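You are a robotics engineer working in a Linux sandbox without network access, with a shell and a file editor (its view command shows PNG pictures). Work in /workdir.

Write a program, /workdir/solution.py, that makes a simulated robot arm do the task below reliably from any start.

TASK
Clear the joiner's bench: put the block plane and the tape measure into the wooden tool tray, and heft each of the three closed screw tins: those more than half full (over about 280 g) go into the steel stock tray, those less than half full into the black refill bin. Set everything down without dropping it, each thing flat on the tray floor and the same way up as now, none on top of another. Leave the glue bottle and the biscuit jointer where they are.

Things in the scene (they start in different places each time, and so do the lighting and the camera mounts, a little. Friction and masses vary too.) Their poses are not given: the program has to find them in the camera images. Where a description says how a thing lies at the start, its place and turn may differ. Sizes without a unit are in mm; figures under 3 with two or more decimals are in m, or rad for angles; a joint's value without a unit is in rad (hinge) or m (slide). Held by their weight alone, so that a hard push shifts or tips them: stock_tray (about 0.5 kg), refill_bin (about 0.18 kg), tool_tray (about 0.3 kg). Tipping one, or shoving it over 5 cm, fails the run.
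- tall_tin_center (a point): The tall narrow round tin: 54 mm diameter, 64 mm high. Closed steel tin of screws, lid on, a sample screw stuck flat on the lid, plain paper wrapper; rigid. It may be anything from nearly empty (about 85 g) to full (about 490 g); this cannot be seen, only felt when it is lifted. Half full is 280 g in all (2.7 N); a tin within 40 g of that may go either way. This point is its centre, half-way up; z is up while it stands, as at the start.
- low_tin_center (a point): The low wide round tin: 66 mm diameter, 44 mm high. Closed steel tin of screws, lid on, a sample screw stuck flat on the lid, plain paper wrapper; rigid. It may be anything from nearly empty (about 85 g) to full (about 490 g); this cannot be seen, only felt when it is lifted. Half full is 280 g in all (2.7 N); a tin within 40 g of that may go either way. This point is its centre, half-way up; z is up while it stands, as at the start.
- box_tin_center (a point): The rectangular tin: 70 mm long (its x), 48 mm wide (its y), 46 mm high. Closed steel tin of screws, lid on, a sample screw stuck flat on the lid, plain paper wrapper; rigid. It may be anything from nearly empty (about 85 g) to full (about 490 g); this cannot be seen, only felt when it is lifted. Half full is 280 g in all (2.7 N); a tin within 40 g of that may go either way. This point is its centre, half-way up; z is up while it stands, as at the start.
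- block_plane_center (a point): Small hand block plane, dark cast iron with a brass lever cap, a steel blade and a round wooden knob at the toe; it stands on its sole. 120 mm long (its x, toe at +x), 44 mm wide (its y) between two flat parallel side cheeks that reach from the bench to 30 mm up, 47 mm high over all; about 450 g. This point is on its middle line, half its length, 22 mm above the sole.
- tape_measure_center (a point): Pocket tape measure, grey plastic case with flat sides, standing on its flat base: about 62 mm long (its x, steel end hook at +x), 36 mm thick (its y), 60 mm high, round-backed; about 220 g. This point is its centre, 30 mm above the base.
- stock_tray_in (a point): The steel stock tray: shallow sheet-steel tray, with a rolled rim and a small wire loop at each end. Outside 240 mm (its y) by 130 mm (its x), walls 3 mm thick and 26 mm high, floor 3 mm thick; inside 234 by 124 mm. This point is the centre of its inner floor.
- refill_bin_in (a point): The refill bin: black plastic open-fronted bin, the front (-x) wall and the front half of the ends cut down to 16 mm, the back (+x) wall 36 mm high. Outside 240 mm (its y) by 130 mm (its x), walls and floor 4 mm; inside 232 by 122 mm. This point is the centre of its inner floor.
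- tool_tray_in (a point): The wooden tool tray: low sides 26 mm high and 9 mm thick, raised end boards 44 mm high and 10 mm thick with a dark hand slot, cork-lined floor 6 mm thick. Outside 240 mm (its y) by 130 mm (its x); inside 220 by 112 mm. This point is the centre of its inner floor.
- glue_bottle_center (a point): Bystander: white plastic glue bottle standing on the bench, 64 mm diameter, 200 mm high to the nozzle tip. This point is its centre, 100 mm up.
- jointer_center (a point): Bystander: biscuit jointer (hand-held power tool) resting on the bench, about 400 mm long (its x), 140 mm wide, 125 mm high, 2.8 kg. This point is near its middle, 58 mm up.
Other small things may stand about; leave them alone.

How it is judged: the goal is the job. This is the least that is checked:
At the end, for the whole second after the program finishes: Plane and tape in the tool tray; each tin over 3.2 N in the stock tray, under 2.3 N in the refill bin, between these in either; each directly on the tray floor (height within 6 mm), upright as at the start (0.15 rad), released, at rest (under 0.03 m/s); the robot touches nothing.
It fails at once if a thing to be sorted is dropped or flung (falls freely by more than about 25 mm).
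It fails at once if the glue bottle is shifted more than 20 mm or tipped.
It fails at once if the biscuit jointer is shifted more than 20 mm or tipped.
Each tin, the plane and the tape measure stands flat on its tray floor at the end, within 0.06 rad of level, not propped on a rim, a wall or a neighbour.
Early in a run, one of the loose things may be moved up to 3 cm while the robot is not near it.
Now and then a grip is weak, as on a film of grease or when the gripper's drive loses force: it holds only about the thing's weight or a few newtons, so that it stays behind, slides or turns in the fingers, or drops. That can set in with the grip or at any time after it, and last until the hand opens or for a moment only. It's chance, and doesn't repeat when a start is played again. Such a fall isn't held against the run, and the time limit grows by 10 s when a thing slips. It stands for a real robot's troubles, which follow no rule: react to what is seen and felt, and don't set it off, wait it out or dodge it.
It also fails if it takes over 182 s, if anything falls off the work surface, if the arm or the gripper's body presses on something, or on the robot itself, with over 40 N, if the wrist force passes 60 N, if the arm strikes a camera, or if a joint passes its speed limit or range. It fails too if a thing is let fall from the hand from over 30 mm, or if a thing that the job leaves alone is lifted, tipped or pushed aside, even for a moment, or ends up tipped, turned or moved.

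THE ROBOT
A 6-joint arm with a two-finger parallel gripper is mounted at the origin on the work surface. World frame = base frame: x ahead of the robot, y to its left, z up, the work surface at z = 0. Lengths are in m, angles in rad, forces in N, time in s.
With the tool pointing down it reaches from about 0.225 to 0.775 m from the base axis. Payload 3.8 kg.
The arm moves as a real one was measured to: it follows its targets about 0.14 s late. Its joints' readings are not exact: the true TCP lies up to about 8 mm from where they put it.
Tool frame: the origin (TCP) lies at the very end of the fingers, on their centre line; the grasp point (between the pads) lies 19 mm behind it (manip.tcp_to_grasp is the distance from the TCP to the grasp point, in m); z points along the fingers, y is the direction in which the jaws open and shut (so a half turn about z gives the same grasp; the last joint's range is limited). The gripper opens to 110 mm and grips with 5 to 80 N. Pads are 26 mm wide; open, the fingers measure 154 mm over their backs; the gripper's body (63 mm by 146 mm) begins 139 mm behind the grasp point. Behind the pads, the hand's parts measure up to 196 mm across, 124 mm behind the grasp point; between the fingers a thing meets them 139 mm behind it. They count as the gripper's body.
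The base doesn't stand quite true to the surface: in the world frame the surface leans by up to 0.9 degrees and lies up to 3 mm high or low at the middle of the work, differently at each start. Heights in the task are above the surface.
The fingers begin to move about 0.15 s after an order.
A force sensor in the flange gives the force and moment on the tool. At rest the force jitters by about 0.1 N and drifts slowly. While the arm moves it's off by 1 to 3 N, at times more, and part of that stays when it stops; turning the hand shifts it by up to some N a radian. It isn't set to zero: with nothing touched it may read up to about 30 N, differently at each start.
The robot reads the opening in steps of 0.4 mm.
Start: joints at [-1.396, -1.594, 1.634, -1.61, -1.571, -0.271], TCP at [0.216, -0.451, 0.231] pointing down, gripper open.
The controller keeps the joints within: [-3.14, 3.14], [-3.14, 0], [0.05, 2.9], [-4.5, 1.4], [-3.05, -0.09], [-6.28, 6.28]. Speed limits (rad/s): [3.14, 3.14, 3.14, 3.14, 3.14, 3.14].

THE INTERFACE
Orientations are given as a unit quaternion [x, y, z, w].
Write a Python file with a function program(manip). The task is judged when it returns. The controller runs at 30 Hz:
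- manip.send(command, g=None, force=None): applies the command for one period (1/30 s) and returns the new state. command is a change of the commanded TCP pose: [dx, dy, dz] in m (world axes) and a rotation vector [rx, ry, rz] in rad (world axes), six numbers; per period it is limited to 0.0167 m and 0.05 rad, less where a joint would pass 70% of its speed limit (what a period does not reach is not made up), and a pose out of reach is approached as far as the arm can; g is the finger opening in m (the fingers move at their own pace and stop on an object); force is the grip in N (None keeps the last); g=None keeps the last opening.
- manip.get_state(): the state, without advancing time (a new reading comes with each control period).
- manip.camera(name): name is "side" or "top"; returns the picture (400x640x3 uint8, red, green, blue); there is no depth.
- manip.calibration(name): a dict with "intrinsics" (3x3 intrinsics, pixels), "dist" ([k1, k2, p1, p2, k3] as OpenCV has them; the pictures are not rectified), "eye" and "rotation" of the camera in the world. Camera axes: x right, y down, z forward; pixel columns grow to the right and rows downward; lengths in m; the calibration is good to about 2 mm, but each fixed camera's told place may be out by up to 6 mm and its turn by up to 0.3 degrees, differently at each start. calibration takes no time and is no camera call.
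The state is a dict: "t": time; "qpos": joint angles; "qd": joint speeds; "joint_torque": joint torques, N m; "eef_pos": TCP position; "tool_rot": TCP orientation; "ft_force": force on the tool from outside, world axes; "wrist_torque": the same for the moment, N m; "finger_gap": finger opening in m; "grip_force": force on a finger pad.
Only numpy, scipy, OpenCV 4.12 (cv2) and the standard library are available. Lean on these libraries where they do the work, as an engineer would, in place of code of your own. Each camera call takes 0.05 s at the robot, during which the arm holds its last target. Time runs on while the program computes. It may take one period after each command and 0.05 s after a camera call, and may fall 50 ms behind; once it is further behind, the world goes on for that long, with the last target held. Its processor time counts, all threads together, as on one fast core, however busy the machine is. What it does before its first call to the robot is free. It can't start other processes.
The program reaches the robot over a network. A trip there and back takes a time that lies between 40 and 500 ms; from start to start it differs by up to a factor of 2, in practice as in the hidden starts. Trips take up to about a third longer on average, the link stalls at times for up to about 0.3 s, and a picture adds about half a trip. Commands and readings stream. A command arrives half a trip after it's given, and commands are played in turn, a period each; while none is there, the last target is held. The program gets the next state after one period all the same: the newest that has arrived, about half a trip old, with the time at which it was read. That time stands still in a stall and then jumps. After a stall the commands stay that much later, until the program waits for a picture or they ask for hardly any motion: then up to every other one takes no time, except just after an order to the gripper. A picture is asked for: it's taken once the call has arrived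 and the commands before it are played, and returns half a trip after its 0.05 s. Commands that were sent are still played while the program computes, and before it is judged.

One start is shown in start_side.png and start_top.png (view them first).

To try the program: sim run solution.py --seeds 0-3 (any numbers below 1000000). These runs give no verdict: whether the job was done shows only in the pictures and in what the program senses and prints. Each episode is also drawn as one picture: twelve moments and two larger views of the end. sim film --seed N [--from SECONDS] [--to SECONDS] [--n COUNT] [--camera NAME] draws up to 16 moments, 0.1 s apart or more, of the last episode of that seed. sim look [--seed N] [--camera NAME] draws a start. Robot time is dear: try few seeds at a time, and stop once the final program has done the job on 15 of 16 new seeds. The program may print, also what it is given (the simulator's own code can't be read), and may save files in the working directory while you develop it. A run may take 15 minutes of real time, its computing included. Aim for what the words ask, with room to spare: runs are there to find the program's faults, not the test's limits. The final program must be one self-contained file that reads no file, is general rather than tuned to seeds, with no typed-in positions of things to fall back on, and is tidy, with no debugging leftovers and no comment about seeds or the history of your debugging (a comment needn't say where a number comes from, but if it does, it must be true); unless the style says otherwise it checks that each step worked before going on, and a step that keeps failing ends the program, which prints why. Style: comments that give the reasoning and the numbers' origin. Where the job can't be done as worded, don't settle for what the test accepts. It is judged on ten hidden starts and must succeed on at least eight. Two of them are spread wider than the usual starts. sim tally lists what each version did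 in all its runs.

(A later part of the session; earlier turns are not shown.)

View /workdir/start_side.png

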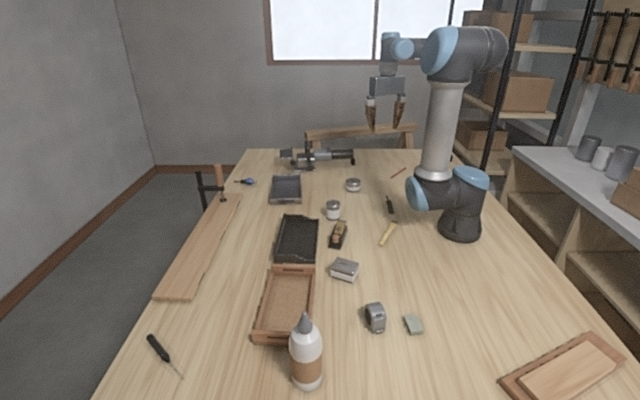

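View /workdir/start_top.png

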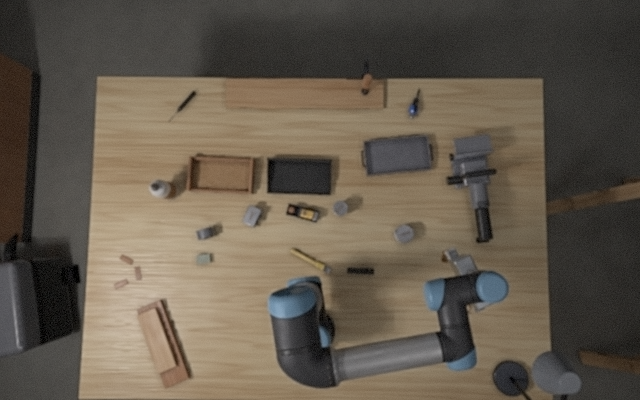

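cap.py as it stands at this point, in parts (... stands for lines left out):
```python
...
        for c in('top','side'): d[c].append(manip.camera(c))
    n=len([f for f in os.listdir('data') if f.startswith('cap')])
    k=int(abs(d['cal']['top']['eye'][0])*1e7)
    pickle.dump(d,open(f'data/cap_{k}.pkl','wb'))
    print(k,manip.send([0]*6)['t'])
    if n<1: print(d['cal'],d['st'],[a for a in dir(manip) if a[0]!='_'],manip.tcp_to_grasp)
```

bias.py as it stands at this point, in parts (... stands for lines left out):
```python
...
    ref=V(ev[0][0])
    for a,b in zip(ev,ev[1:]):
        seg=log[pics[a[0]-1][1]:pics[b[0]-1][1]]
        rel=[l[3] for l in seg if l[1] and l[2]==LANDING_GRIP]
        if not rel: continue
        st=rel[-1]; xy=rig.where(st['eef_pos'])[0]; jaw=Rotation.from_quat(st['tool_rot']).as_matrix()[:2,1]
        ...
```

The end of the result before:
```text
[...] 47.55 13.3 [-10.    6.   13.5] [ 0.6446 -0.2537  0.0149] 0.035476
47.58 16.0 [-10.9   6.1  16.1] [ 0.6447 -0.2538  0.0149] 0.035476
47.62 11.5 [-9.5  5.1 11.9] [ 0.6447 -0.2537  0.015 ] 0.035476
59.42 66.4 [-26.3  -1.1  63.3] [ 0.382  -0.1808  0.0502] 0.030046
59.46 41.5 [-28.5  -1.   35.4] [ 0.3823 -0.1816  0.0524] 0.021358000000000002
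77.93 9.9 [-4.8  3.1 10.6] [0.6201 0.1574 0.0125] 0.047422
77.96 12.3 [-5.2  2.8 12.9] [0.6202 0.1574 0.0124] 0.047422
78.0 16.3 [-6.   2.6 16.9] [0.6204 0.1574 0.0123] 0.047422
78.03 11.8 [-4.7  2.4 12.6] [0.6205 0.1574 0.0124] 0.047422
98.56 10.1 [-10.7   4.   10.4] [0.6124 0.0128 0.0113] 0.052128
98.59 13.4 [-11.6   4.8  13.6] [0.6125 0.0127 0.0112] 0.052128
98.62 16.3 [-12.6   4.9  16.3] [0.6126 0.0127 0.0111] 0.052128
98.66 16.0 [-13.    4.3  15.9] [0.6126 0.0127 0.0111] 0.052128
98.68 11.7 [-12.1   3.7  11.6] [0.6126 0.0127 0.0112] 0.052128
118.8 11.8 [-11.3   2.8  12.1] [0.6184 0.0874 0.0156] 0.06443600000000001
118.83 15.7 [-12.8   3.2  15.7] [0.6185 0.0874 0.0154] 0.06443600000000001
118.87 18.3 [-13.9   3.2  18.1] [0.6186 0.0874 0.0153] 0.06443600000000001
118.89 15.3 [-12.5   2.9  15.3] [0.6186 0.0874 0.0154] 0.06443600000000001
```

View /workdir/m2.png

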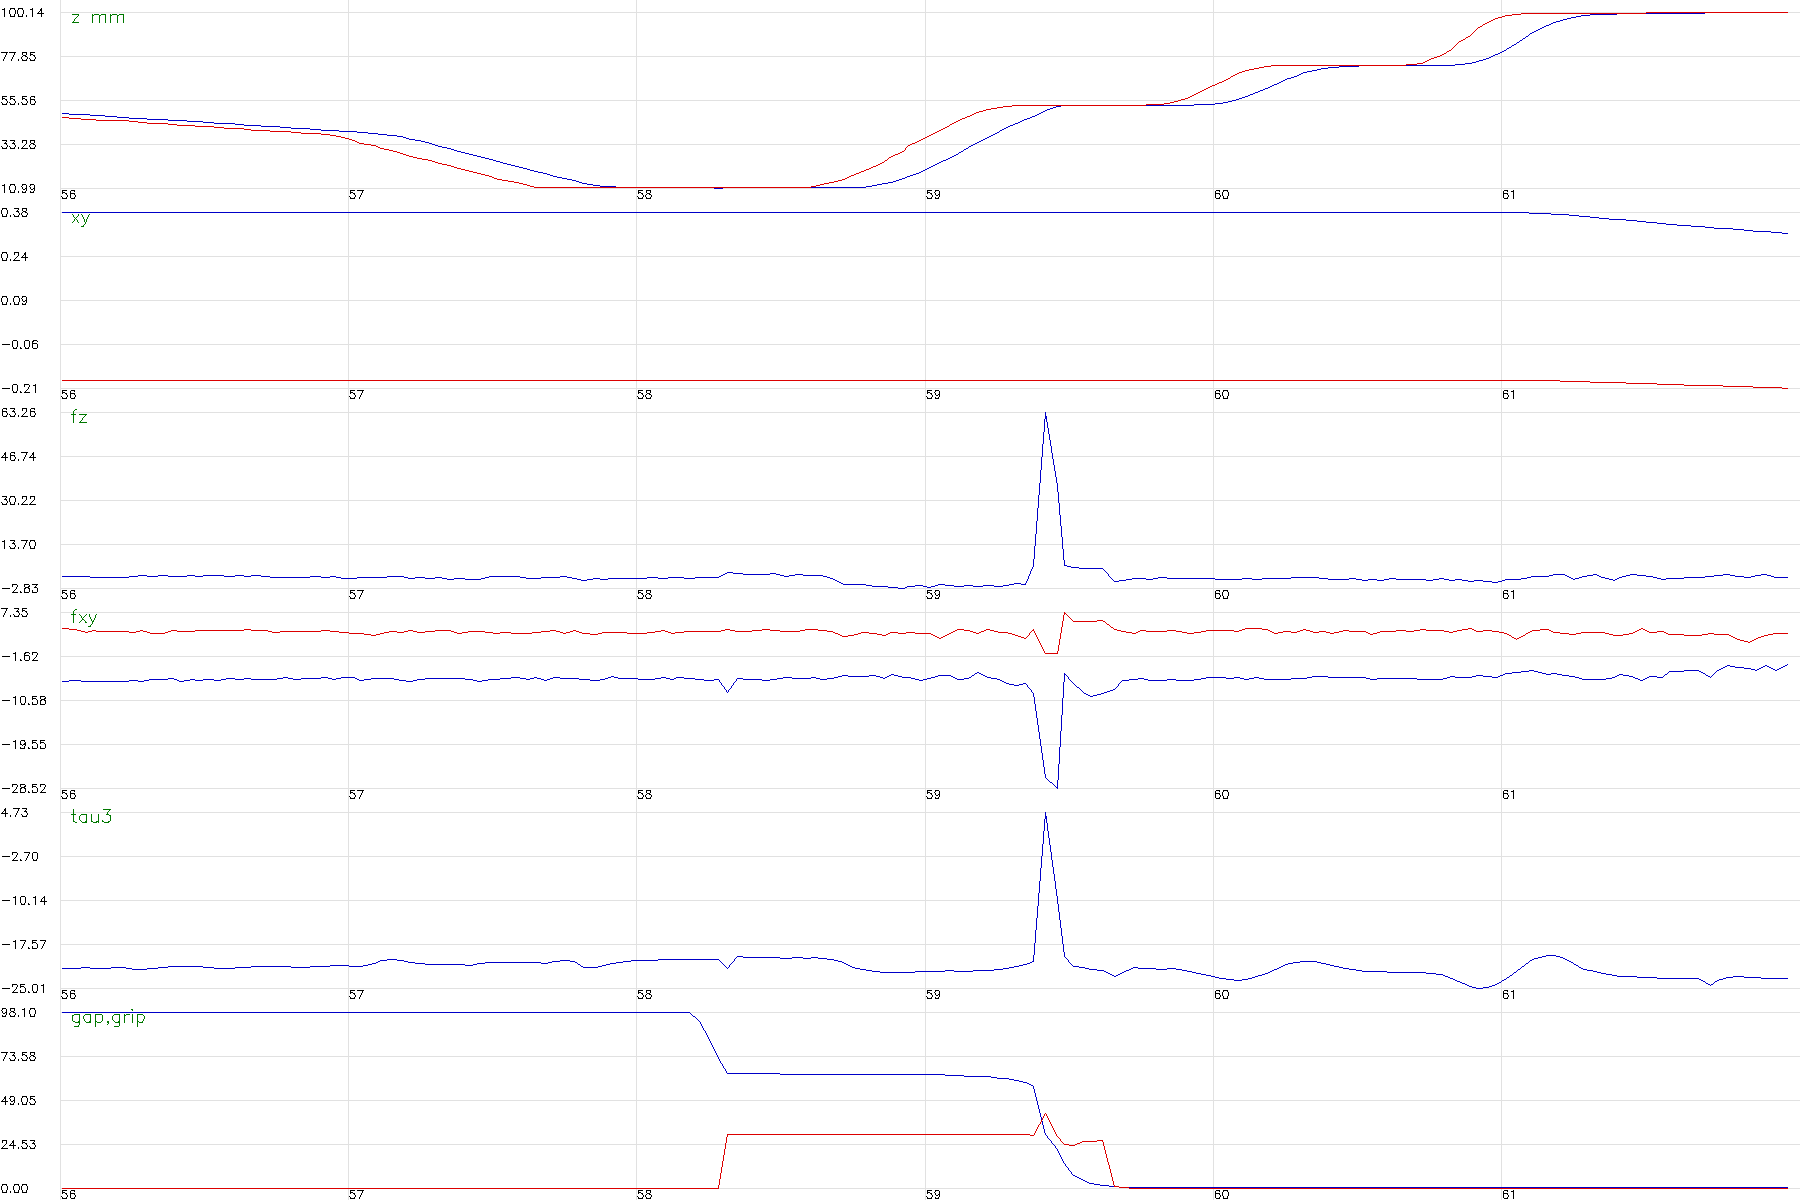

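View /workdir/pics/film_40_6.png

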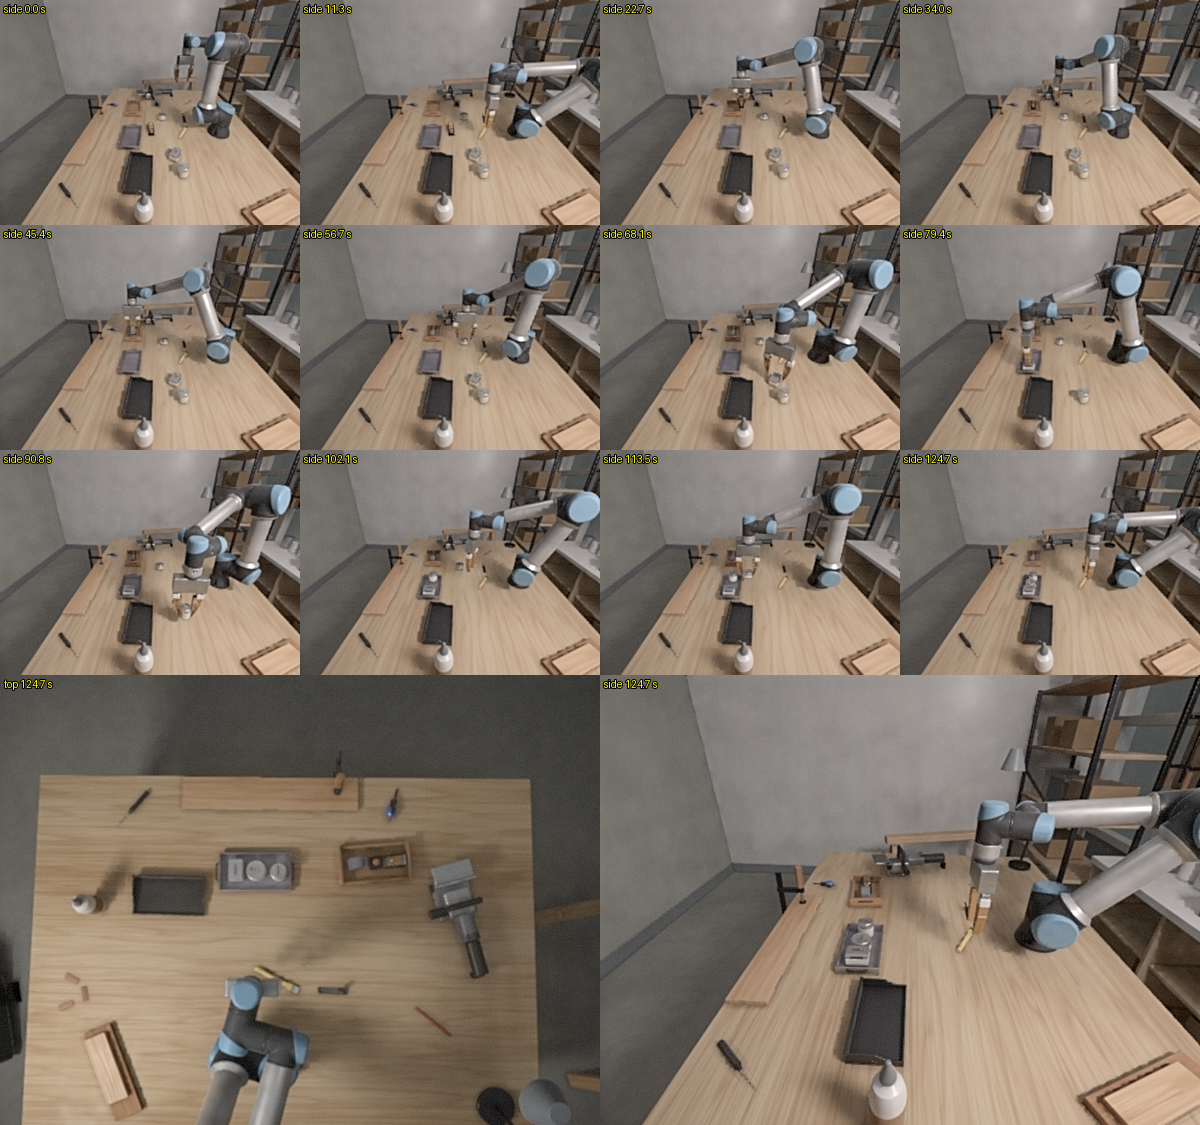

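```bash
cd /workdir; cat > t6.py <<'E'
from solution import *
import pickle
from scipy.optimize import minimize
for ci,c in enumerate(CAMERAS):
  R=[]
  for s in range(12):
    d=pickle.load(open(f'data/s{s}.pkl','rb')); rig=Rig([d['cal'][c] for c in CAMERAS])
    top=View(rig.cameras[0],d['top'][0]); t=find_trays(rig,top,np.ones((400,640),np.float32))['refill bin']
    im=np.mean(d[c],0).astype(np.float32); Y=cv2.cvtColor(im,cv2.COLOR_RGB2GRAY); C=im[...,0]-im[...,2]
    m=(silhouette(rig.cameras[ci],t,5)>0)&(cv2.erode(silhouette(rig.cameras[ci],t),np.ones((11,11)))==0)
    def f(p):
        Yb=ndimage.shift(blur(Y,abs(p[2])+.1),p[1::-1],order=3)[m]; A=np.c_[Yb,np.ones(len(Yb))]
        return np.mean(np.abs(A@np.linalg.lstsq(A,C[m])[0]-C[m]))
    r=minimize(f,[.1,.1,1],method='Nelder-Mead',options=dict(xatol=.02,fatol=.001,initial_simplex=np.r_[[[0,0,1]],np.eye(3)*.5+[0,0,1]])); R.append(r.x); print(c,t.xy.round(2),r.x.round(2),round(r.fun,2))
  print(np.median(R,0))
E
python3 t6.py; for k in 340976 308034 352598; do python3 show.py $k "[-1]"; mv m.png $k.png; done; python3 -c "
import cv2,numpy as np
cv2.imwrite('m.png',np.vstack([cv2.imread(f'{k}.png') for k in (340976,308034,352598)]))"; rm 3*.png
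```

View /workdir/m.png

```text
top [0.62 0.34] [-0.04  0.23  1.39] 3.29
top [0.61 0.37] [ 0.16 -0.66  2.07] 3.23
top [0.54 0.39] [-0.09  0.13  1.32] 3.53
top [0.5  0.37] [-0.19 -0.16  1.55] 2.91
top [0.57 0.39] [-0.39 -0.25  1.62] 3.2
top [ 0.64 -0.02] [ 0.69 -0.31  2.09] 3.0
top [0.53 0.38] [-0.15  1.4   2.75] 3.09
top [ 0.56 -0.36] [-0.33 -0.26  2.1 ] 1.78
top [0.64 0.25] [0.26 0.16 1.58] 2.51
top [ 0.67 -0.02] [-0.17 -0.24  1.8 ] 2.91
top [ 0.59 -0.29] [-0.06 -0.08  1.65] 1.85
top [ 0.58 -0.33] [-0.09 -0.27  1.79] 2.18
[-0.08763849 -0.19985327  1.71932062]
side [0.62 0.34] [ 0.26 -0.49  1.61] 4.62
side [0.61 0.37] [-0.52 -0.    1.69] 6.35
side [0.54 0.39] [ 0.17 -0.43  0.65] 11.19
side [0.5  0.37] [-0.07 -0.97  0.43] 10.84
side [0.57 0.39] [ 0.18 -0.19  1.49] 4.21
side [ 0.64 -0.02] [ 1.36 -4.25  4.68] 7.12
side [0.53 0.38] [ 0.27 -0.59  1.78] 4.93
side [ 0.56 -0.36] [-0.52  0.16  3.02] 4.61
side [0.64 0.25] [ 0.15 -0.69  1.93] 2.22
side [ 0.67 -0.02] [-0.35 -0.14  2.02] 2.4
side [ 0.59 -0.29] [-0.1  -0.72  1.77] 2.01
side [ 0.58 -0.33] [-0.35 -0.17  2.22] 2.28
[ 0.03991394 -0.45659689  1.77225931]
```

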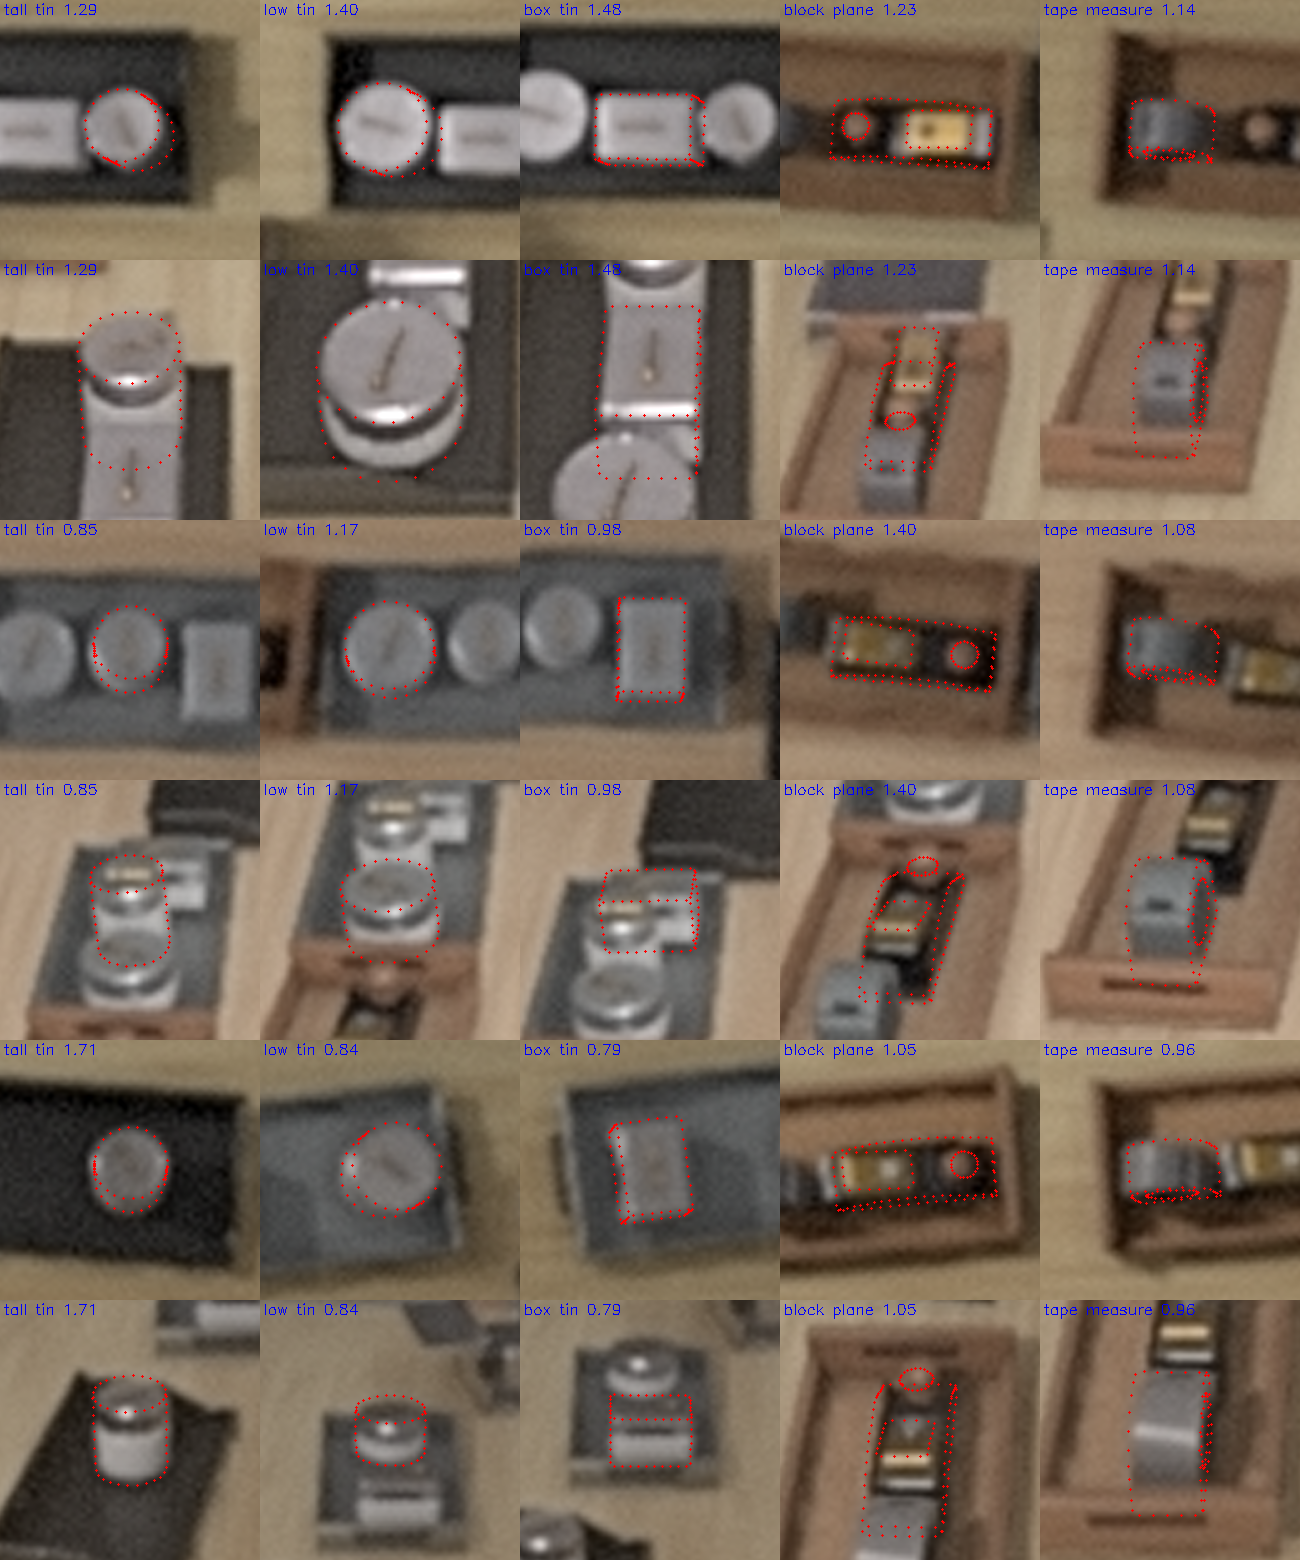

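```bash
cd /workdir; sim run cap.py --seeds 24-59 > cap.log; python3 - <<'E'
import re,os
t=open('cap.log').read()
for s,k in re.findall(r'seed (\d+): ran.*?printed:\s+(\d+)',t,re.S): os.rename(f'data/cap_{k}.pkl',f'data/s{s}.pkl')
from ed import F
v=F('vis.py')
v.rep("soft = blur(luma, 1.4) + 3","soft = blur(luma, 1.8) + 3                  # as blurred as the hue is")
v.rep("[1, -4.5, 0]","[1, -4, 0]")
v.rep("def edges(self, camera, place, rotation):","def edges(self, camera, place, rotation, upper=False):")
v.rep("        p = self.point[seen]\n","        if upper:\n            seen &= self.upper\n        p = self.point[seen]\n")
v.rep("        # Markings and sharp","        self.upper = point[:, 2] > 0.1 * point[:, 2].max()      # all but the base's outline\n        # Markings and sharp")
v.rep("model.edges(self.camera, place, rotation)","model.edges(self.camera, place, rotation, self.in_tray)")
v.rep("        self.fields = {}\n","        self.fields = {}\n        self.in_tray = False\n")
v.rep("        view.slope = [s * near ** 2 for s in self.slope]\n","        view.slope = [s * near ** 2 for s in self.slope]\n        view.in_tray = True         # where walls and their shadows hide a thing's base\n")
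v.save()

r=F('rest.py')
r.rep('''np.abs(d[:, 3]),
                        np.abs(np.diff''','''np.abs(d[:, 2]) / 0.15,
                        np.abs(d[:, 3]), np.abs(np.diff''')
r.cut("HALF_FULL =","class Slip",'''HALF_FULL = 2.75        # N: 280 g, and the middle of the band that may go either way
# Two pads with a friction of about 1 (measured) then hold 30 N: six times the heaviest
# thing, yet a thing that meets the floor slides long before the wrist's limit of 60 N.
GRIP = 15.0
# The jaws are ordered only this far inside a thing's width. Ordered shut, they would snap
# over the edge of a thing that slides out, and wedge it away.
SQUEEZE = 7 * MM
TIGHT = 6 * MM          # twice the usual aiming error; with less room the hand creeps
SEEN_ON_BENCH = 0.5     # least scores: true sightings get 0.65 or more on the bench,
SEEN_IN_TRAY = 0.35     # and 0.45 or more for steel on steel
ATTEMPTS = 4            # at any one step


''')
r.t=r.t.replace(", force=CARRY_GRIP","").replace("        arm.step(g=0.0, force=LANDING_GRIP)\n","").replace(", LANDING_GRIP)",")")
r.rep("def step(self, pose=None, g=None, force=None):","def step(self, pose=None, g=None):")
r.rep("0.0, 0.0, d[3]], g, force)","0.0, 0.0, d[3]], g, GRIP)")
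r.rep("def grip(self, opening, force):","def grip(self, opening):"); r.rep("self.step(g=opening, force=force)","self.step(g=opening)")
r.rep("arm.grip(0.0, CARRY_GRIP)","arm.grip(2 * kind.half[1] - SQUEEZE)")
r.rep('''        """The fingers close further only if the thing has left them."""
        return self.arm.gap < 2 * kind.half[1] - 8 * MM''','''        """The jaws reach their order, and stop pressing, only if the thing has left them."""
        return (self.arm.gap < 2 * kind.half[1] - SQUEEZE + 1.5 * MM
                and self.arm.state["grip_force"] < 1.0)''')
r.rep("if abs(width + 1.5 * MM - 2 * kind.half[1]) > 3.5 * MM:      # the pads give by 1.5 mm","if abs(width + MM - 2 * kind.half[1]) > 3.5 * MM:       # the pads give by about 1 mm")
r.rep("(0.03 if self.propped(thing) else 0.0)","(0.03 if grasp.room < TIGHT or self.propped(thing) else 0)")
r.cut("        cells = self.clutter > ndimage","        known =",'''        """Obstacle points: the clutter's outlines, every other cell within, and all else."""
        occupied = self.clutter > 0
        cells = occupied & ~ndimage.binary_erosion(occupied)
        cells[::2, ::2] = occupied[::2, ::2]
''')
r.rep('''    enough = (11''','''    enough = (11''')
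r.rep('''            i = merit.argmax()''','''            merit -= 0.3 * np.maximum(np.linalg.norm(xy, axis=1) - REACH, 0)
            i = merit.argmax()''')
r.rep('''        if abs(early) < 7 * MM:
            self.felt_down.add(name)''','''        # Met early with room all round, it has only slid down in the fingers.
        if early < 7 * MM or spot.room > TIGHT:
            self.felt_down.add(name)''')
r.rep('''        free = thing.distance(self.obstacles(but=name)[:, :2]).min() > 2 * MM
        return name in self.felt_down or (free and thing.score > SEEN_IN_TRAY)''','''        room = thing.distance(self.obstacles(but=name)[:, :2]).min()
        return self.seen(thing) and room > (-2 if name in self.felt_down else 2) * MM''')
r.rep('''    def propped(''','''    def seen(self, thing):
        return thing.score > (SEEN_IN_TRAY if thing.lift else SEEN_ON_BENCH)

    def propped(''')
r.cut("            if name in self.felt_down:\n                # The hand","        for name, tray in self.trays.items():\n            if all(",'''            if name in self.felt_down:
                # The hand knows its place better than the cameras do; they only confirm it.
                thing.score = self.refind(views, thing, 4 * MM, 0.1).score
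                if self.seen(thing):
                    continue
                self.felt_down.remove(name)
            if name in self.lost:
                thing = replace(thing, xy=self.lost.pop(name))
                found = self.refind(views, thing, 0.1)
            else:
                found = self.refind(views, thing, 40 * MM)
            if name != "glue bottle" and not self.seen(found):
                found = self.refind(views, thing, 0.16)
            self.things[name] = found
''')
r.rep('''            grasps = {n: plan''','''            unseen = [name for name in todo if not self.seen(self.things[name])]
            if unseen == todo:
                blind += 1
                if blind == ATTEMPTS:
                    raise Failure("not seen standing upright: " + ", ".join(unseen))
                continue
            todo = [name for name in todo if name not in unseen]
            grasps = {n: plan''')
r.rep("tries = dict.fromkeys(TINS + TOOLS, 0)","tries, blind = dict.fromkeys(TINS + TOOLS, 0), 0")
r.rep('''        if not self.dropped(kind):
            arm.grip(min(arm.gap + 10 * MM, 0.11))
''','''        arm.grip(min(max(arm.gap + 4 * MM, 2 * kind.half[1] + 8 * MM), 0.11))
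''')
r.save()
v=F('vis.py'); v.rep("UP = np.array","REACH = 0.775           # with the hand pointing down\nUP = np.array"); v.rep("0.225 < np.linalg.norm(xy) < 0.775","0.225 < np.linalg.norm(xy) < REACH"); v.save()
E
sh mk.sh
cat > t7.py <<'E'
import pickle,sys
from solution import *
import solution
from t1 import draw
np.set_printoptions(precision=2,suppress=True,linewidth=160)
class M:
    def __init__(s,d): s.d=d
    def get_state(s): return s.d['st']
    def calibration(s,c): return s.d['cal'][c]
    def camera(s,c): return s.d[c][0]
lsa=solution.linear_sum_assignment; info={}
def spy(c):
    i,j=lsa(c); best=c[i,j].sum(); alt=[]
    for a,b in zip(i,j):
        d=c.copy(); d[a,b]=9; k,l=lsa(d); alt.append((d[k,l].sum()-best,b))
    info['m']=min(alt); return i,j
solution.linear_sum_assignment=spy
rows=[]
for s in eval(sys.argv[1]):
    d=pickle.load(open(f'data/s{s}.pkl','rb')); j=Job(M(d))
    try: j.survey()
    except Exception as e: print(s,'FAIL',repr(e),{n:round(float(t.score),2) for n,t in {**j.things,**j.trays}.items()}); continue
    T=[j.things[n] for n in TINS+TOOLS+('glue bottle',)]
    print(s,np.array([t.score for t in T+list(j.trays.values())]),'margin %.2f %d'%info['m'],'room',[round(plan_grasp(t,j.obstacles(but=t.kind.name)).room*1e3) for t in T[:5]],'gap',[round(t.distance(j.obstacles(but=t.kind.name)[:,:2]).min()*1e3) for t in T[:5]])
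    rows.append(np.hstack([cv2.resize(draw(d['top'][0],j.rig.cameras[0],j.rig,t,5,20),(100,100)) for t in T[:5]]))
rows+=[rows[0]*0]*(-len(rows)%4)
cv2.imwrite('m.png',np.vstack([np.hstack(rows[i:i+4]) for i in range(0,len(rows),4)]))
E
OMP_NUM_THREADS=1 python3 t7.py "range(60)"; sed -i 's/l\[2\]==LANDING_GRIP/l[2]==14/' bias.py; python3 bias.py 340976 334330 380344 308034 365283 352598 | sed 's/array//g;s/[()]//g' | cut -c1-125
```

View /workdir/m.png

```text
0 [0.84 0.8  0.93 1.21 0.99 0.53 1.49 1.07 1.02] margin 0.22 4 room [16, 16, 16, 16, 16] gap [118, 61, 82, 61, 83]
1 [0.77 0.78 0.77 1.25 0.92 0.59 1.55 1.3  0.89] margin 0.19 0 room [16, 16, 16, 16, 16] gap [51, 40, 66, 45, 29]
2 [0.75 0.91 0.8  1.27 0.84 0.61 1.47 1.09 0.98] margin 0.20 2 room [16, 16, 16, 7, 5] gap [56, 33, 55, 33, 37]
3 [0.85 0.88 1.01 1.33 0.92 0.61 1.49 1.11 1.05] margin 0.33 0 room [16, 16, 16, 16, 16] gap [76, 92, 53, 39, 92]
4 [0.74 0.83 0.83 1.02 0.88 0.57 1.55 1.14 1.25] margin 0.24 0 room [16, 16, 16, 13, 16] gap [43, 30, 47, 40, 67]
5 [0.68 0.88 0.83 1.15 0.97 0.49 1.35 1.17 1.06] margin 0.20 4 room [16, 16, 16, 16, 15] gap [81, 60, 41, 125, 33]
6 [0.69 0.84 0.86 1.17 0.79 0.47 0.99 1.15 0.79] margin 0.18 4 room [16, 16, 16, 16, 16] gap [52, 98, 52, 44, 70]
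7 [0.79 0.92 0.99 1.54 0.89 0.71 1.69 1.12 1.19] margin 0.23 0 room [16, 16, 13, 16, 16] gap [81, 50, 30, 30, 65]
8 [0.8  0.88 0.85 1.3  0.84 0.56 1.53 1.11 0.87] margin 0.29 2 room [16, 16, 16, 16, 16] gap [205, 134, 31, 31, 42]
9 [0.7  0.76 0.73 1.59 0.71 0.47 1.68 1.19 1.02] margin 0.15 4 room [16, 16, 5, 16, 16] gap [129, 62, 31, 31, 109]
10 [0.67 0.8  0.74 1.03 0.77 0.57 1.68 1.12 1.04] margin 0.29 1 room [16, 16, 16, 16, 5] gap [32, 37, 95, 117, 32]
11 [0.71 0.78 0.99 1.25 0.85 0.58 1.66 1.11 0.93] margin 0.28 0 room [16, 16, 16, 16, 16] gap [60, 41, 73, 47, 60]
12 [0.76 0.92 0.97 1.28 0.94 0.59 1.47 1.11 1.15] margin 0.30 0 room [16, 16, 16, 16, 6] gap [58, 27, 56, 56, 27]
13 [0.74 0.84 0.8  1.16 0.94 0.55 1.59 1.19 0.85] margin 0.33 0 room [16, 16, 16, 16, 7] gap [64, 56, 41, 28, 33]
14 [0.88 1.02 0.86 1.45 0.87 0.52 1.48 1.18 1.1 ] margin 0.21 4 room [16, 16, 16, 16, 16] gap [46, 86, 58, 35, 45]
15 [0.76 0.91 0.81 1.17 0.88 0.6  1.26 1.19 0.83] margin 0.26 0 room [16, 16, 16, 16, 16] gap [37, 85, 42, 42, 87]
16 [0.77 0.98 0.91 1.26 0.93 0.49 1.48 1.34 0.97] margin 0.21 4 room [16, 16, 16, 16, 16] gap [118, 43, 64, 64, 38]
17 [0.87 1.02 0.9  1.34 0.95 0.61 1.2  1.05 0.96] margin 0.32 0 room [16, 16, 16, 15, 16] gap [44, 89, 31, 31, 35]
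18 [0.76 0.85 0.86 1.4  0.86 0.57 1.59 1.45 0.84] margin 0.27 4 room [16, 16, 10, 16, 16] gap [59, 83, 33, 57, 59]
19 [0.85 0.9  0.88 1.19 0.88 0.52 1.43 1.04 0.97] margin 0.18 4 room [16, 16, 5, 16, 12] gap [32, 72, 32, 42, 38]
20 [0.82 0.85 0.86 1.3  0.99 0.6  1.54 1.2  1.01] margin 0.34 4 room [16, 16, 16, 16, 16] gap [69, 63, 51, 79, 35]
21 [0.68 0.84 0.69 1.34 0.75 0.55 1.6  1.14 0.96] margin 0.21 1 room [16, 16, 16, 16, 16] gap [52, 50, 35, 35, 75]
22 [0.79 0.9  0.85 1.51 0.93 0.57 1.36 1.29 0.97] margin 0.32 4 room [16, 16, 16, 15, 16] gap [84, 38, 60, 40, 61]
23 [0.74 0.93 0.96 1.31 0.88 0.52 1.72 1.22 0.96] margin 0.25 4 room [16, 16, 12, 16, 16] gap [52, 51, 35, 35, 92]
24 FAIL AttributeError("'M' object has no attribute 'send'") {'box tin': 0.73, 'low tin': 0.82, 'tape measure': 0.95, 'tall tin': 0.79, 'glue bottle': 0.62, 'block plane': 1.33, 'refill bin': 1.68, 'stock tray': 1.09, 'tool tray': 0.45}
25 [0.83 0.7  0.78 1.07 0.79 0.51 1.3  1.09 0.82] margin 0.18 4 room [16, 16, 16, 16, 16] gap [49, 88, 37, 114, 37]
26 [0.76 0.86 0.92 1.23 0.85 0.58 1.48 1.08 0.91] margin 0.28 0 room [16, 16, 16, 15, 16] gap [58, 28, 41, 28, 53]
27 [0.81 0.74 1.04 1.66 0.85 0.64 1.32 1.15 0.91] margin 0.26 1 room [16, 16, 16, 7, 16] gap [36, 37, 105, 36, 118]
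28 [0.8  0.88 0.85 1.57 0.91 0.59 1.29 1.1  0.97] margin 0.29 1 room [16, 16, 13, 16, 16] gap [67, 41, 41, 72, 66]
29 [0.66 0.71 0.71 1.15 0.79 0.56 1.66 1.17 1.08] margin 0.24 0 room [16, 16, 16, 16, 16] gap [64, 64, 45, 48, 52]
30 [0.76 0.85 0.79 1.55 0.86 0.58 1.56 1.19 1.07] margin 0.32 0 room [16, 16, 12, 16, 16] gap [64, 42, 42, 23, 92]
31 [0.84 0.81 0.81 1.25 0.93 0.6  1.65 1.1  0.83] margin 0.25 1 room [16, 16, 16, 16, 16] gap [83, 36, 36, 69, 39]
32 [0.92 0.87 0.89 1.44 0.9  0.5  1.44 0.97 0.86] margin 0.19 4 room [16, 16, 16, 16, 16] gap [35, 58, 82, 68, 42]
33 [0.72 0.91 0.95 1.28 0.97 0.58 1.62 1.13 1.09] margin 0.30 0 room [16, 16, 16, 16, 16] gap [62, 55, 35, 73, 98]
34 [0.77 0.79 0.79 1.01 0.8  0.5  1.41 0.57 0.83] margin 0.29 4 room [16, 16, 16, 16, 16] gap [62, 55, 67, 26, 10]
35 [0.89 0.91 0.83 1.17 0.9  0.47 1.46 1.17 0.76] margin 0.11 4 room [16, 16, 16, 16, 16] gap [31, 62, 61, 88, 70]
36 [0.93 1.01 0.95 1.14 0.86 0.54 1.45 1.15 0.82] margin 0.29 4 room [16, 16, 16, 16, 12] gap [74, 58, 89, 33, 36]
37 [0.8  0.86 0.89 1.26 0.86 0.54 1.45 1.14 1.16] margin 0.24 4 room [16, 16, 16, 16, 16] gap [49, 51, 102, 53, 97]
38 [0.84 0.81 0.74 1.13 0.96 0.58 1.55 1.08 0.94] margin 0.24 1 room [16, 16, 16, 16, 16] gap [61, 43, 49, 29, 29]
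39 [0.87 0.78 0.75 1.03 0.95 0.57 1.7  1.24 0.93] margin 0.26 4 room [16, 16, 10, 16, 16] gap [46, 37, 37, 34, 34]
40 [0.79 0.79 0.82 1.18 0.87 0.57 1.45 1.01 0.95] margin 0.26 1 room [16, 16, 16, 16, 16] gap [104, 59, 88, 84, 72]
41 [0.72 0.73 0.86 1.48 0.75 0.49 1.44 0.89 0.95] margin 0.15 4 room [16, 16, 16, 12, 16] gap [37, 27, 78, 31, 60]
42 [0.73 0.83 0.88 1.37 0.85 0.56 1.28 0.99 0.91] margin 0.29 0 room [16, 16, 16, 16, 16] gap [48, 30, 66, 124, 59]
43 [0.89 1.04 0.78 1.49 0.98 0.56 1.64 1.21 1.04] margin 0.26 4 room [16, 16, 16, 16, 16] gap [48, 139, 103, 94, 48]
44 [0.78 0.92 0.82 1.53 0.87 0.5  1.68 1.13 1.01] margin 0.25 4 room [16, 16, 16, 16, 16] gap [93, 57, 98, 49, 30]
45 [0.77 0.92 0.78 1.57 0.93 0.59 1.29 1.13 0.99] margin 0.25 1 room [16, 16, 16, 16, 16] gap [121, 46, 112, 62, 62]
46 [0.73 0.86 0.79 1.22 0.84 0.58 1.62 1.17 1.01] margin 0.31 1 room [16, 16, 16, 16, 16] gap [26, 61, 76, 71, 26]
47 [0.72 0.8  0.83 1.26 0.99 0.62 1.22 1.03 0.94] margin 0.18 0 room [16, 16, 16, 13, 16] gap [57, 56, 57, 49, 49]
48 [0.8  0.98 0.78 1.09 0.97 0.62 1.7  1.13 1.15] margin 0.28 0 room [16, 16, 16, 16, 7] gap [80, 129, 60, 30, 30]
49 [0.76 0.91 0.96 1.29 0.83 0.54 1.39 0.92 0.9 ] margin 0.33 4 room [16, 16, -9, 16, 16] gap [55, 40, 13, 47, 55]
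50 [0.81 0.86 0.84 1.35 1.01 0.64 1.57 0.99 1.05] margin 0.21 0 room [16, 16, 16, 16, 16] gap [67, 56, 55, 56, 43]
51 [0.82 0.91 0.82 1.51 0.93 0.51 1.57 1.29 0.94] margin 0.19 4 room [16, 16, 16, 16, 16] gap [69, 53, 53, 70, 91]
52 [0.82 0.76 0.85 1.26 0.86 0.68 1.65 1.1  0.98] margin 0.23 1 room [16, 16, 16, 16, 16] gap [34, 44, 71, 29, 65]
53 [0.91 0.93 0.97 1.25 0.91 0.56 1.71 1.15 1.1 ] margin 0.29 4 room [16, 16, 16, 16, 16] gap [35, 60, 36, 143, 68]
54 [0.85 0.89 0.91 1.33 0.92 0.64 1.34 0.93 0.96] margin 0.38 0 room [16, 16, 16, 16, 16] gap [45, 46, 45, 80, 72]
55 [0.86 0.92 0.79 1.16 0.85 0.61 1.43 1.12 0.91] margin 0.32 4 room [16, 16, 16, 16, 16] gap [38, 23, 90, 40, 43]
56 [0.84 0.96 0.89 1.23 0.9  0.56 1.67 1.19 1.03] margin 0.22 2 room [16, 16, 13, 16, 16] gap [40, 84, 38, 38, 55]
57 [0.8  0.82 0.89 1.37 0.87 0.58 1.65 1.16 1.22] margin 0.26 4 room [16, 16, 16, 16, 16] gap [36, 81, 58, 63, 36]
58 [0.76 0.79 0.84 1.38 0.82 0.53 1.43 0.92 0.85] margin 0.28 4 room [16, 16, 16, 16, 16] gap [53, 55, 59, 60, 48]
59 [0.73 0.85 0.89 1.58 0.89 0.62 1.75 1.14 1.01] margin 0.27 1 room [16, 16, 16, 16, 16] gap [55, 55, 43, 97, 96]
340976 [ 0.5 -0.4  0.4 -0.2 -0.2  0.8 -0.5 -0.   0.3 -0.3 -0.6 -1.5 -0.4 -0.5 -0.6 -1.   0.7 -0.1 -0.4  0.3 -0.4 -0.6  1.4]
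  tall tin      [56. 31.] jaw [1. 0.] [0.4, 2.7], 2.0 [-1.6,  3.5], 1.42 [-0.8,  3.1], 1.68 bench top-joint [0.4 0. ]
  block plane   [63.  1.] jaw [1.  0.1] [-5.1, -3.1], 1.37 [-3.1, 15.3], 1.09 [-4.3, -3.9], 1.1 bench top-joint [ 0.8 -0.4]
  low tin       [56. 46.] jaw [1. 0.] [1.2, 3.5], 1.9 [-1.2, -2.7], 2.12 [-0.8, -2.3], 1.79 bench top-joint [ 2.3 -1.2]
  box tin       [55. 38.] jaw [1. 0.] [ 0.8, -1.6], 1.75 [-1.6, -9.3], 1.5 [-1.2, -0.8], 1.49 bench top-joint [ 1.2 -1.2]
  tape measure  [63. 12.] jaw [1.  0.1] [2.7, 8.2], 1.54 [-1.9, -2. ], 1.17 [0. , 4.3], 1.23 bench top-joint [0.4 0. ]
334330 [-0.4 -0.4  1.  -0.1  0.1 -0.  -0.8 -0.6 -0.5 -0.6 -0.6 -0.8 -0.8 -1.8  2.3 -0.9  1.   0.7 -0.4  0.2 -0.3 -0.2  1.1]
  tape measure  [65. 29.] jaw [0. 1.] [ 4.3, -0.7], 1.37 [ 3.5, -3.5], 1.39 [ 3.5, -2.3], 1.36 bench top-joint [1.2 1.2]
  box tin       [ 62. -37.] jaw [0.1 1. ] [-7.4,  2.3], 0.94 [-4.3, 15.3], 1.27 [-3.1,  2.3], 0.97 bench top-joint [-0.4  0. 
  low tin       [ 60. -23.] jaw [1.  0.1] [-5. ,  5.8], 1.35 [-2.7,  9.7], 1.39 [-4.3,  6.6], 1.3 bench top-joint [-0.4 -0.4]
  block plane   [65. 19.] jaw [1. 0.] [0. , 2.3], 1.29 [-2.3, -0.4], 1.09 [-0.8,  2. ], 1.15 bench top-joint [0.4 0.4]
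  tall tin      [63. -6.] jaw [0.1 1. ] [ 3.9, -1.2], 1.89 [ 3.1, -5.1], 1.58 [ 3.5, -1.5], 1.71 bench top-joint [1.2 0. ]
380344 [ 0.3  0.3  0.1  0.4 -0.1 -1.3 -0.2 -1.  -0.4  0.3 -0.3  0.8 -0.2 -1.6  0.  -0.2  1.1  0.7  0.3  0.2 -0.1 -0.7  1.5]
  block plane   [ 65. -35.] jaw [1.  0.1] [ 2.3, -3.5], 1.16 [ 0. , 12.9], 1.27 [ 2.7, -1.1], 1.14 bench top-joint [-0.4  0.8
  tape measure  [ 65. -25.] jaw [1.  0.1] [0.4, 0.4], 1.12 [-0.8, -3.5], 1.17 [-0.4,  0.4], 1.13 bench top-joint [0. 0.]
  box tin       [62. 16.] jaw [0. 1.] [-4.7, -6.6], 0.88 [-2.3,  0. ], 0.99 [-2.3, -3.1], 0.84 bench top-joint [-0.8  0.8]
  tall tin      [61.  2.] jaw [1. 0.] [-7. , -2.7], 0.49 [-3.5,  3.9], 1.01 [-3.5,  0.8], 0.69 bench top-joint [-0.8  0.4]
  low tin       [62.  9.] jaw [1. 0.] [-4.7, -2.3], 0.81 [-3.5, -0.4], 0.35 [-4.3, -1.5], 0.56 bench top-joint [ 0.4 -0.4]
308034 [-0.2  0.2  0.9  0.3  0.5 -0.2 -0.9 -0.5 -0.9  0.2 -0.6 -1.1 -0.1 -0.   1.6 -0.9  1.4  0.1  0.1  0.3 -0.4 -0.7  1.1]
  block plane   [62. 14.] jaw [1.  0.1] [0. , 0.4], 1.38 [-1.6,  6.6], 1.54 [-0.4,  5.9], 1.41 bench top-joint [ 0.  -0.4]
  box tin       [ 62. -14.] jaw [0. 1.] [-3.9,  0.8], 1.46 [-2.7,  9.3], 0.98 [-3.1,  1.5], 1.16 bench top-joint [ 0.4 -0.8]
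  low tin       [63. -0.] jaw [1. 0.] [-2.7,  1.6], 1.73 [-2.7,  3.5], 1.24 [-2.3,  1.6], 1.48 bench top-joint [-0.4 -0.8]
  tape measure  [64. 24.] jaw [1.  0.1] [1.2, 8.9], 1.46 [-0.4, -9.3], 1.06 [-0.4,  8.2], 1.14 bench top-joint [-0.4  0. ]
  tall tin      [63. -8.] jaw [1. 0.] [-6.6,  2.7], 1.16 [-0.8,  0.8], 1.01 [-3.1,  2.7], 0.99 bench top-joint [0.  0.8]
365283 [-0.5  0.   0.3  0.3  0.2  0.   0.   0.4 -0.6  0.8 -0.8 -0.4 -0.4 -0.8  0.2 -0.9  0.7  0.9  0.1 -0.1 -0.7  0.1  1.6]
  block plane   [ 58. -26.] jaw [1.  0.1] [ 0.4, -5.8], 1.46 [ -3.5, -12.5], 0.54 [ 0.4, -6.3], 0.96 bench top-joint [0.4 0.8
  box tin       [ 70. -10.] jaw [0. 1.] [-3.1,  2.3], 0.76 [-0.8,  8.2], 0.95 [-2.4,  2.7], 0.8 bench top-joint [ 2.8 -0.8]
  tape measure  [ 58. -36.] jaw [1.  0.1] [  0.4, -10.5], 1.38 [-2.4, -1.6], 1.19 [ 0.4, -9.7], 1.26 bench top-joint [-2.  0.
  low tin       [72.  4.] jaw [1. 0.] [-3.5,  4.7], 1.44 [-3.9,  0. ], 0.72 [-4.3,  4.7], 1.05 bench top-joint [ 0.  -0.4]
  tall tin      [64. 22.] jaw [0. 1.] [4.3, 3.1], 1.88 [ 0.8, -2.7], 1.98 [0.8, 1.5], 1.75 bench top-joint [0.4 0. ]
352598 [-0.9 -0.7  0.9 -0.   1.2  0.5 -1.1 -1.   0.8 -1.5 -1.2 -1.1 -1.1 -1.5 -0.4 -0.2  1.1  0.  -0.3 -0.2 -0.6  0.1  1.1]
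  low tin       [ 62. -44.] jaw [1.  0.1] [-2.7,  5. ], 0.98 [-1.2, 15.3], 0.83 [-0.8,  5. ], 0.85 bench top-joint [ 0.8 -0.4
  block plane   [63. 26.] jaw [1.  0.1] [-3.5,  3.9], 1.35 [-4.7,  8.2], 1.49 [-4.3,  8.6], 1.4 bench top-joint [-1.2  1.2]
  box tin       [ 60. -30.] jaw [0.1 1. ] [-5.1,  4.7], 0.98 [-2.4, 14.9], 0.76 [-3.1,  5.8], 0.76 bench top-joint [0.8 0.8]
  tape measure  [63. 37.] jaw [1.  0.1] [1.2, 9.3], 1.62 [ -3.6, -10.9], 1.14 [-1.6,  8.9], 1.15 bench top-joint [1.6 0.4]
  tall tin      [66. -6.] jaw [0.1 1. ] [2.3, 0.4], 1.78 [-2.7,  6.6], 1.86 [-0.8,  3.1], 1.67 bench top-joint [ 0.  -0.4]
[-1.1  1.3  0.3 -0. ] [3.3 4.5 1.  0.7]
```

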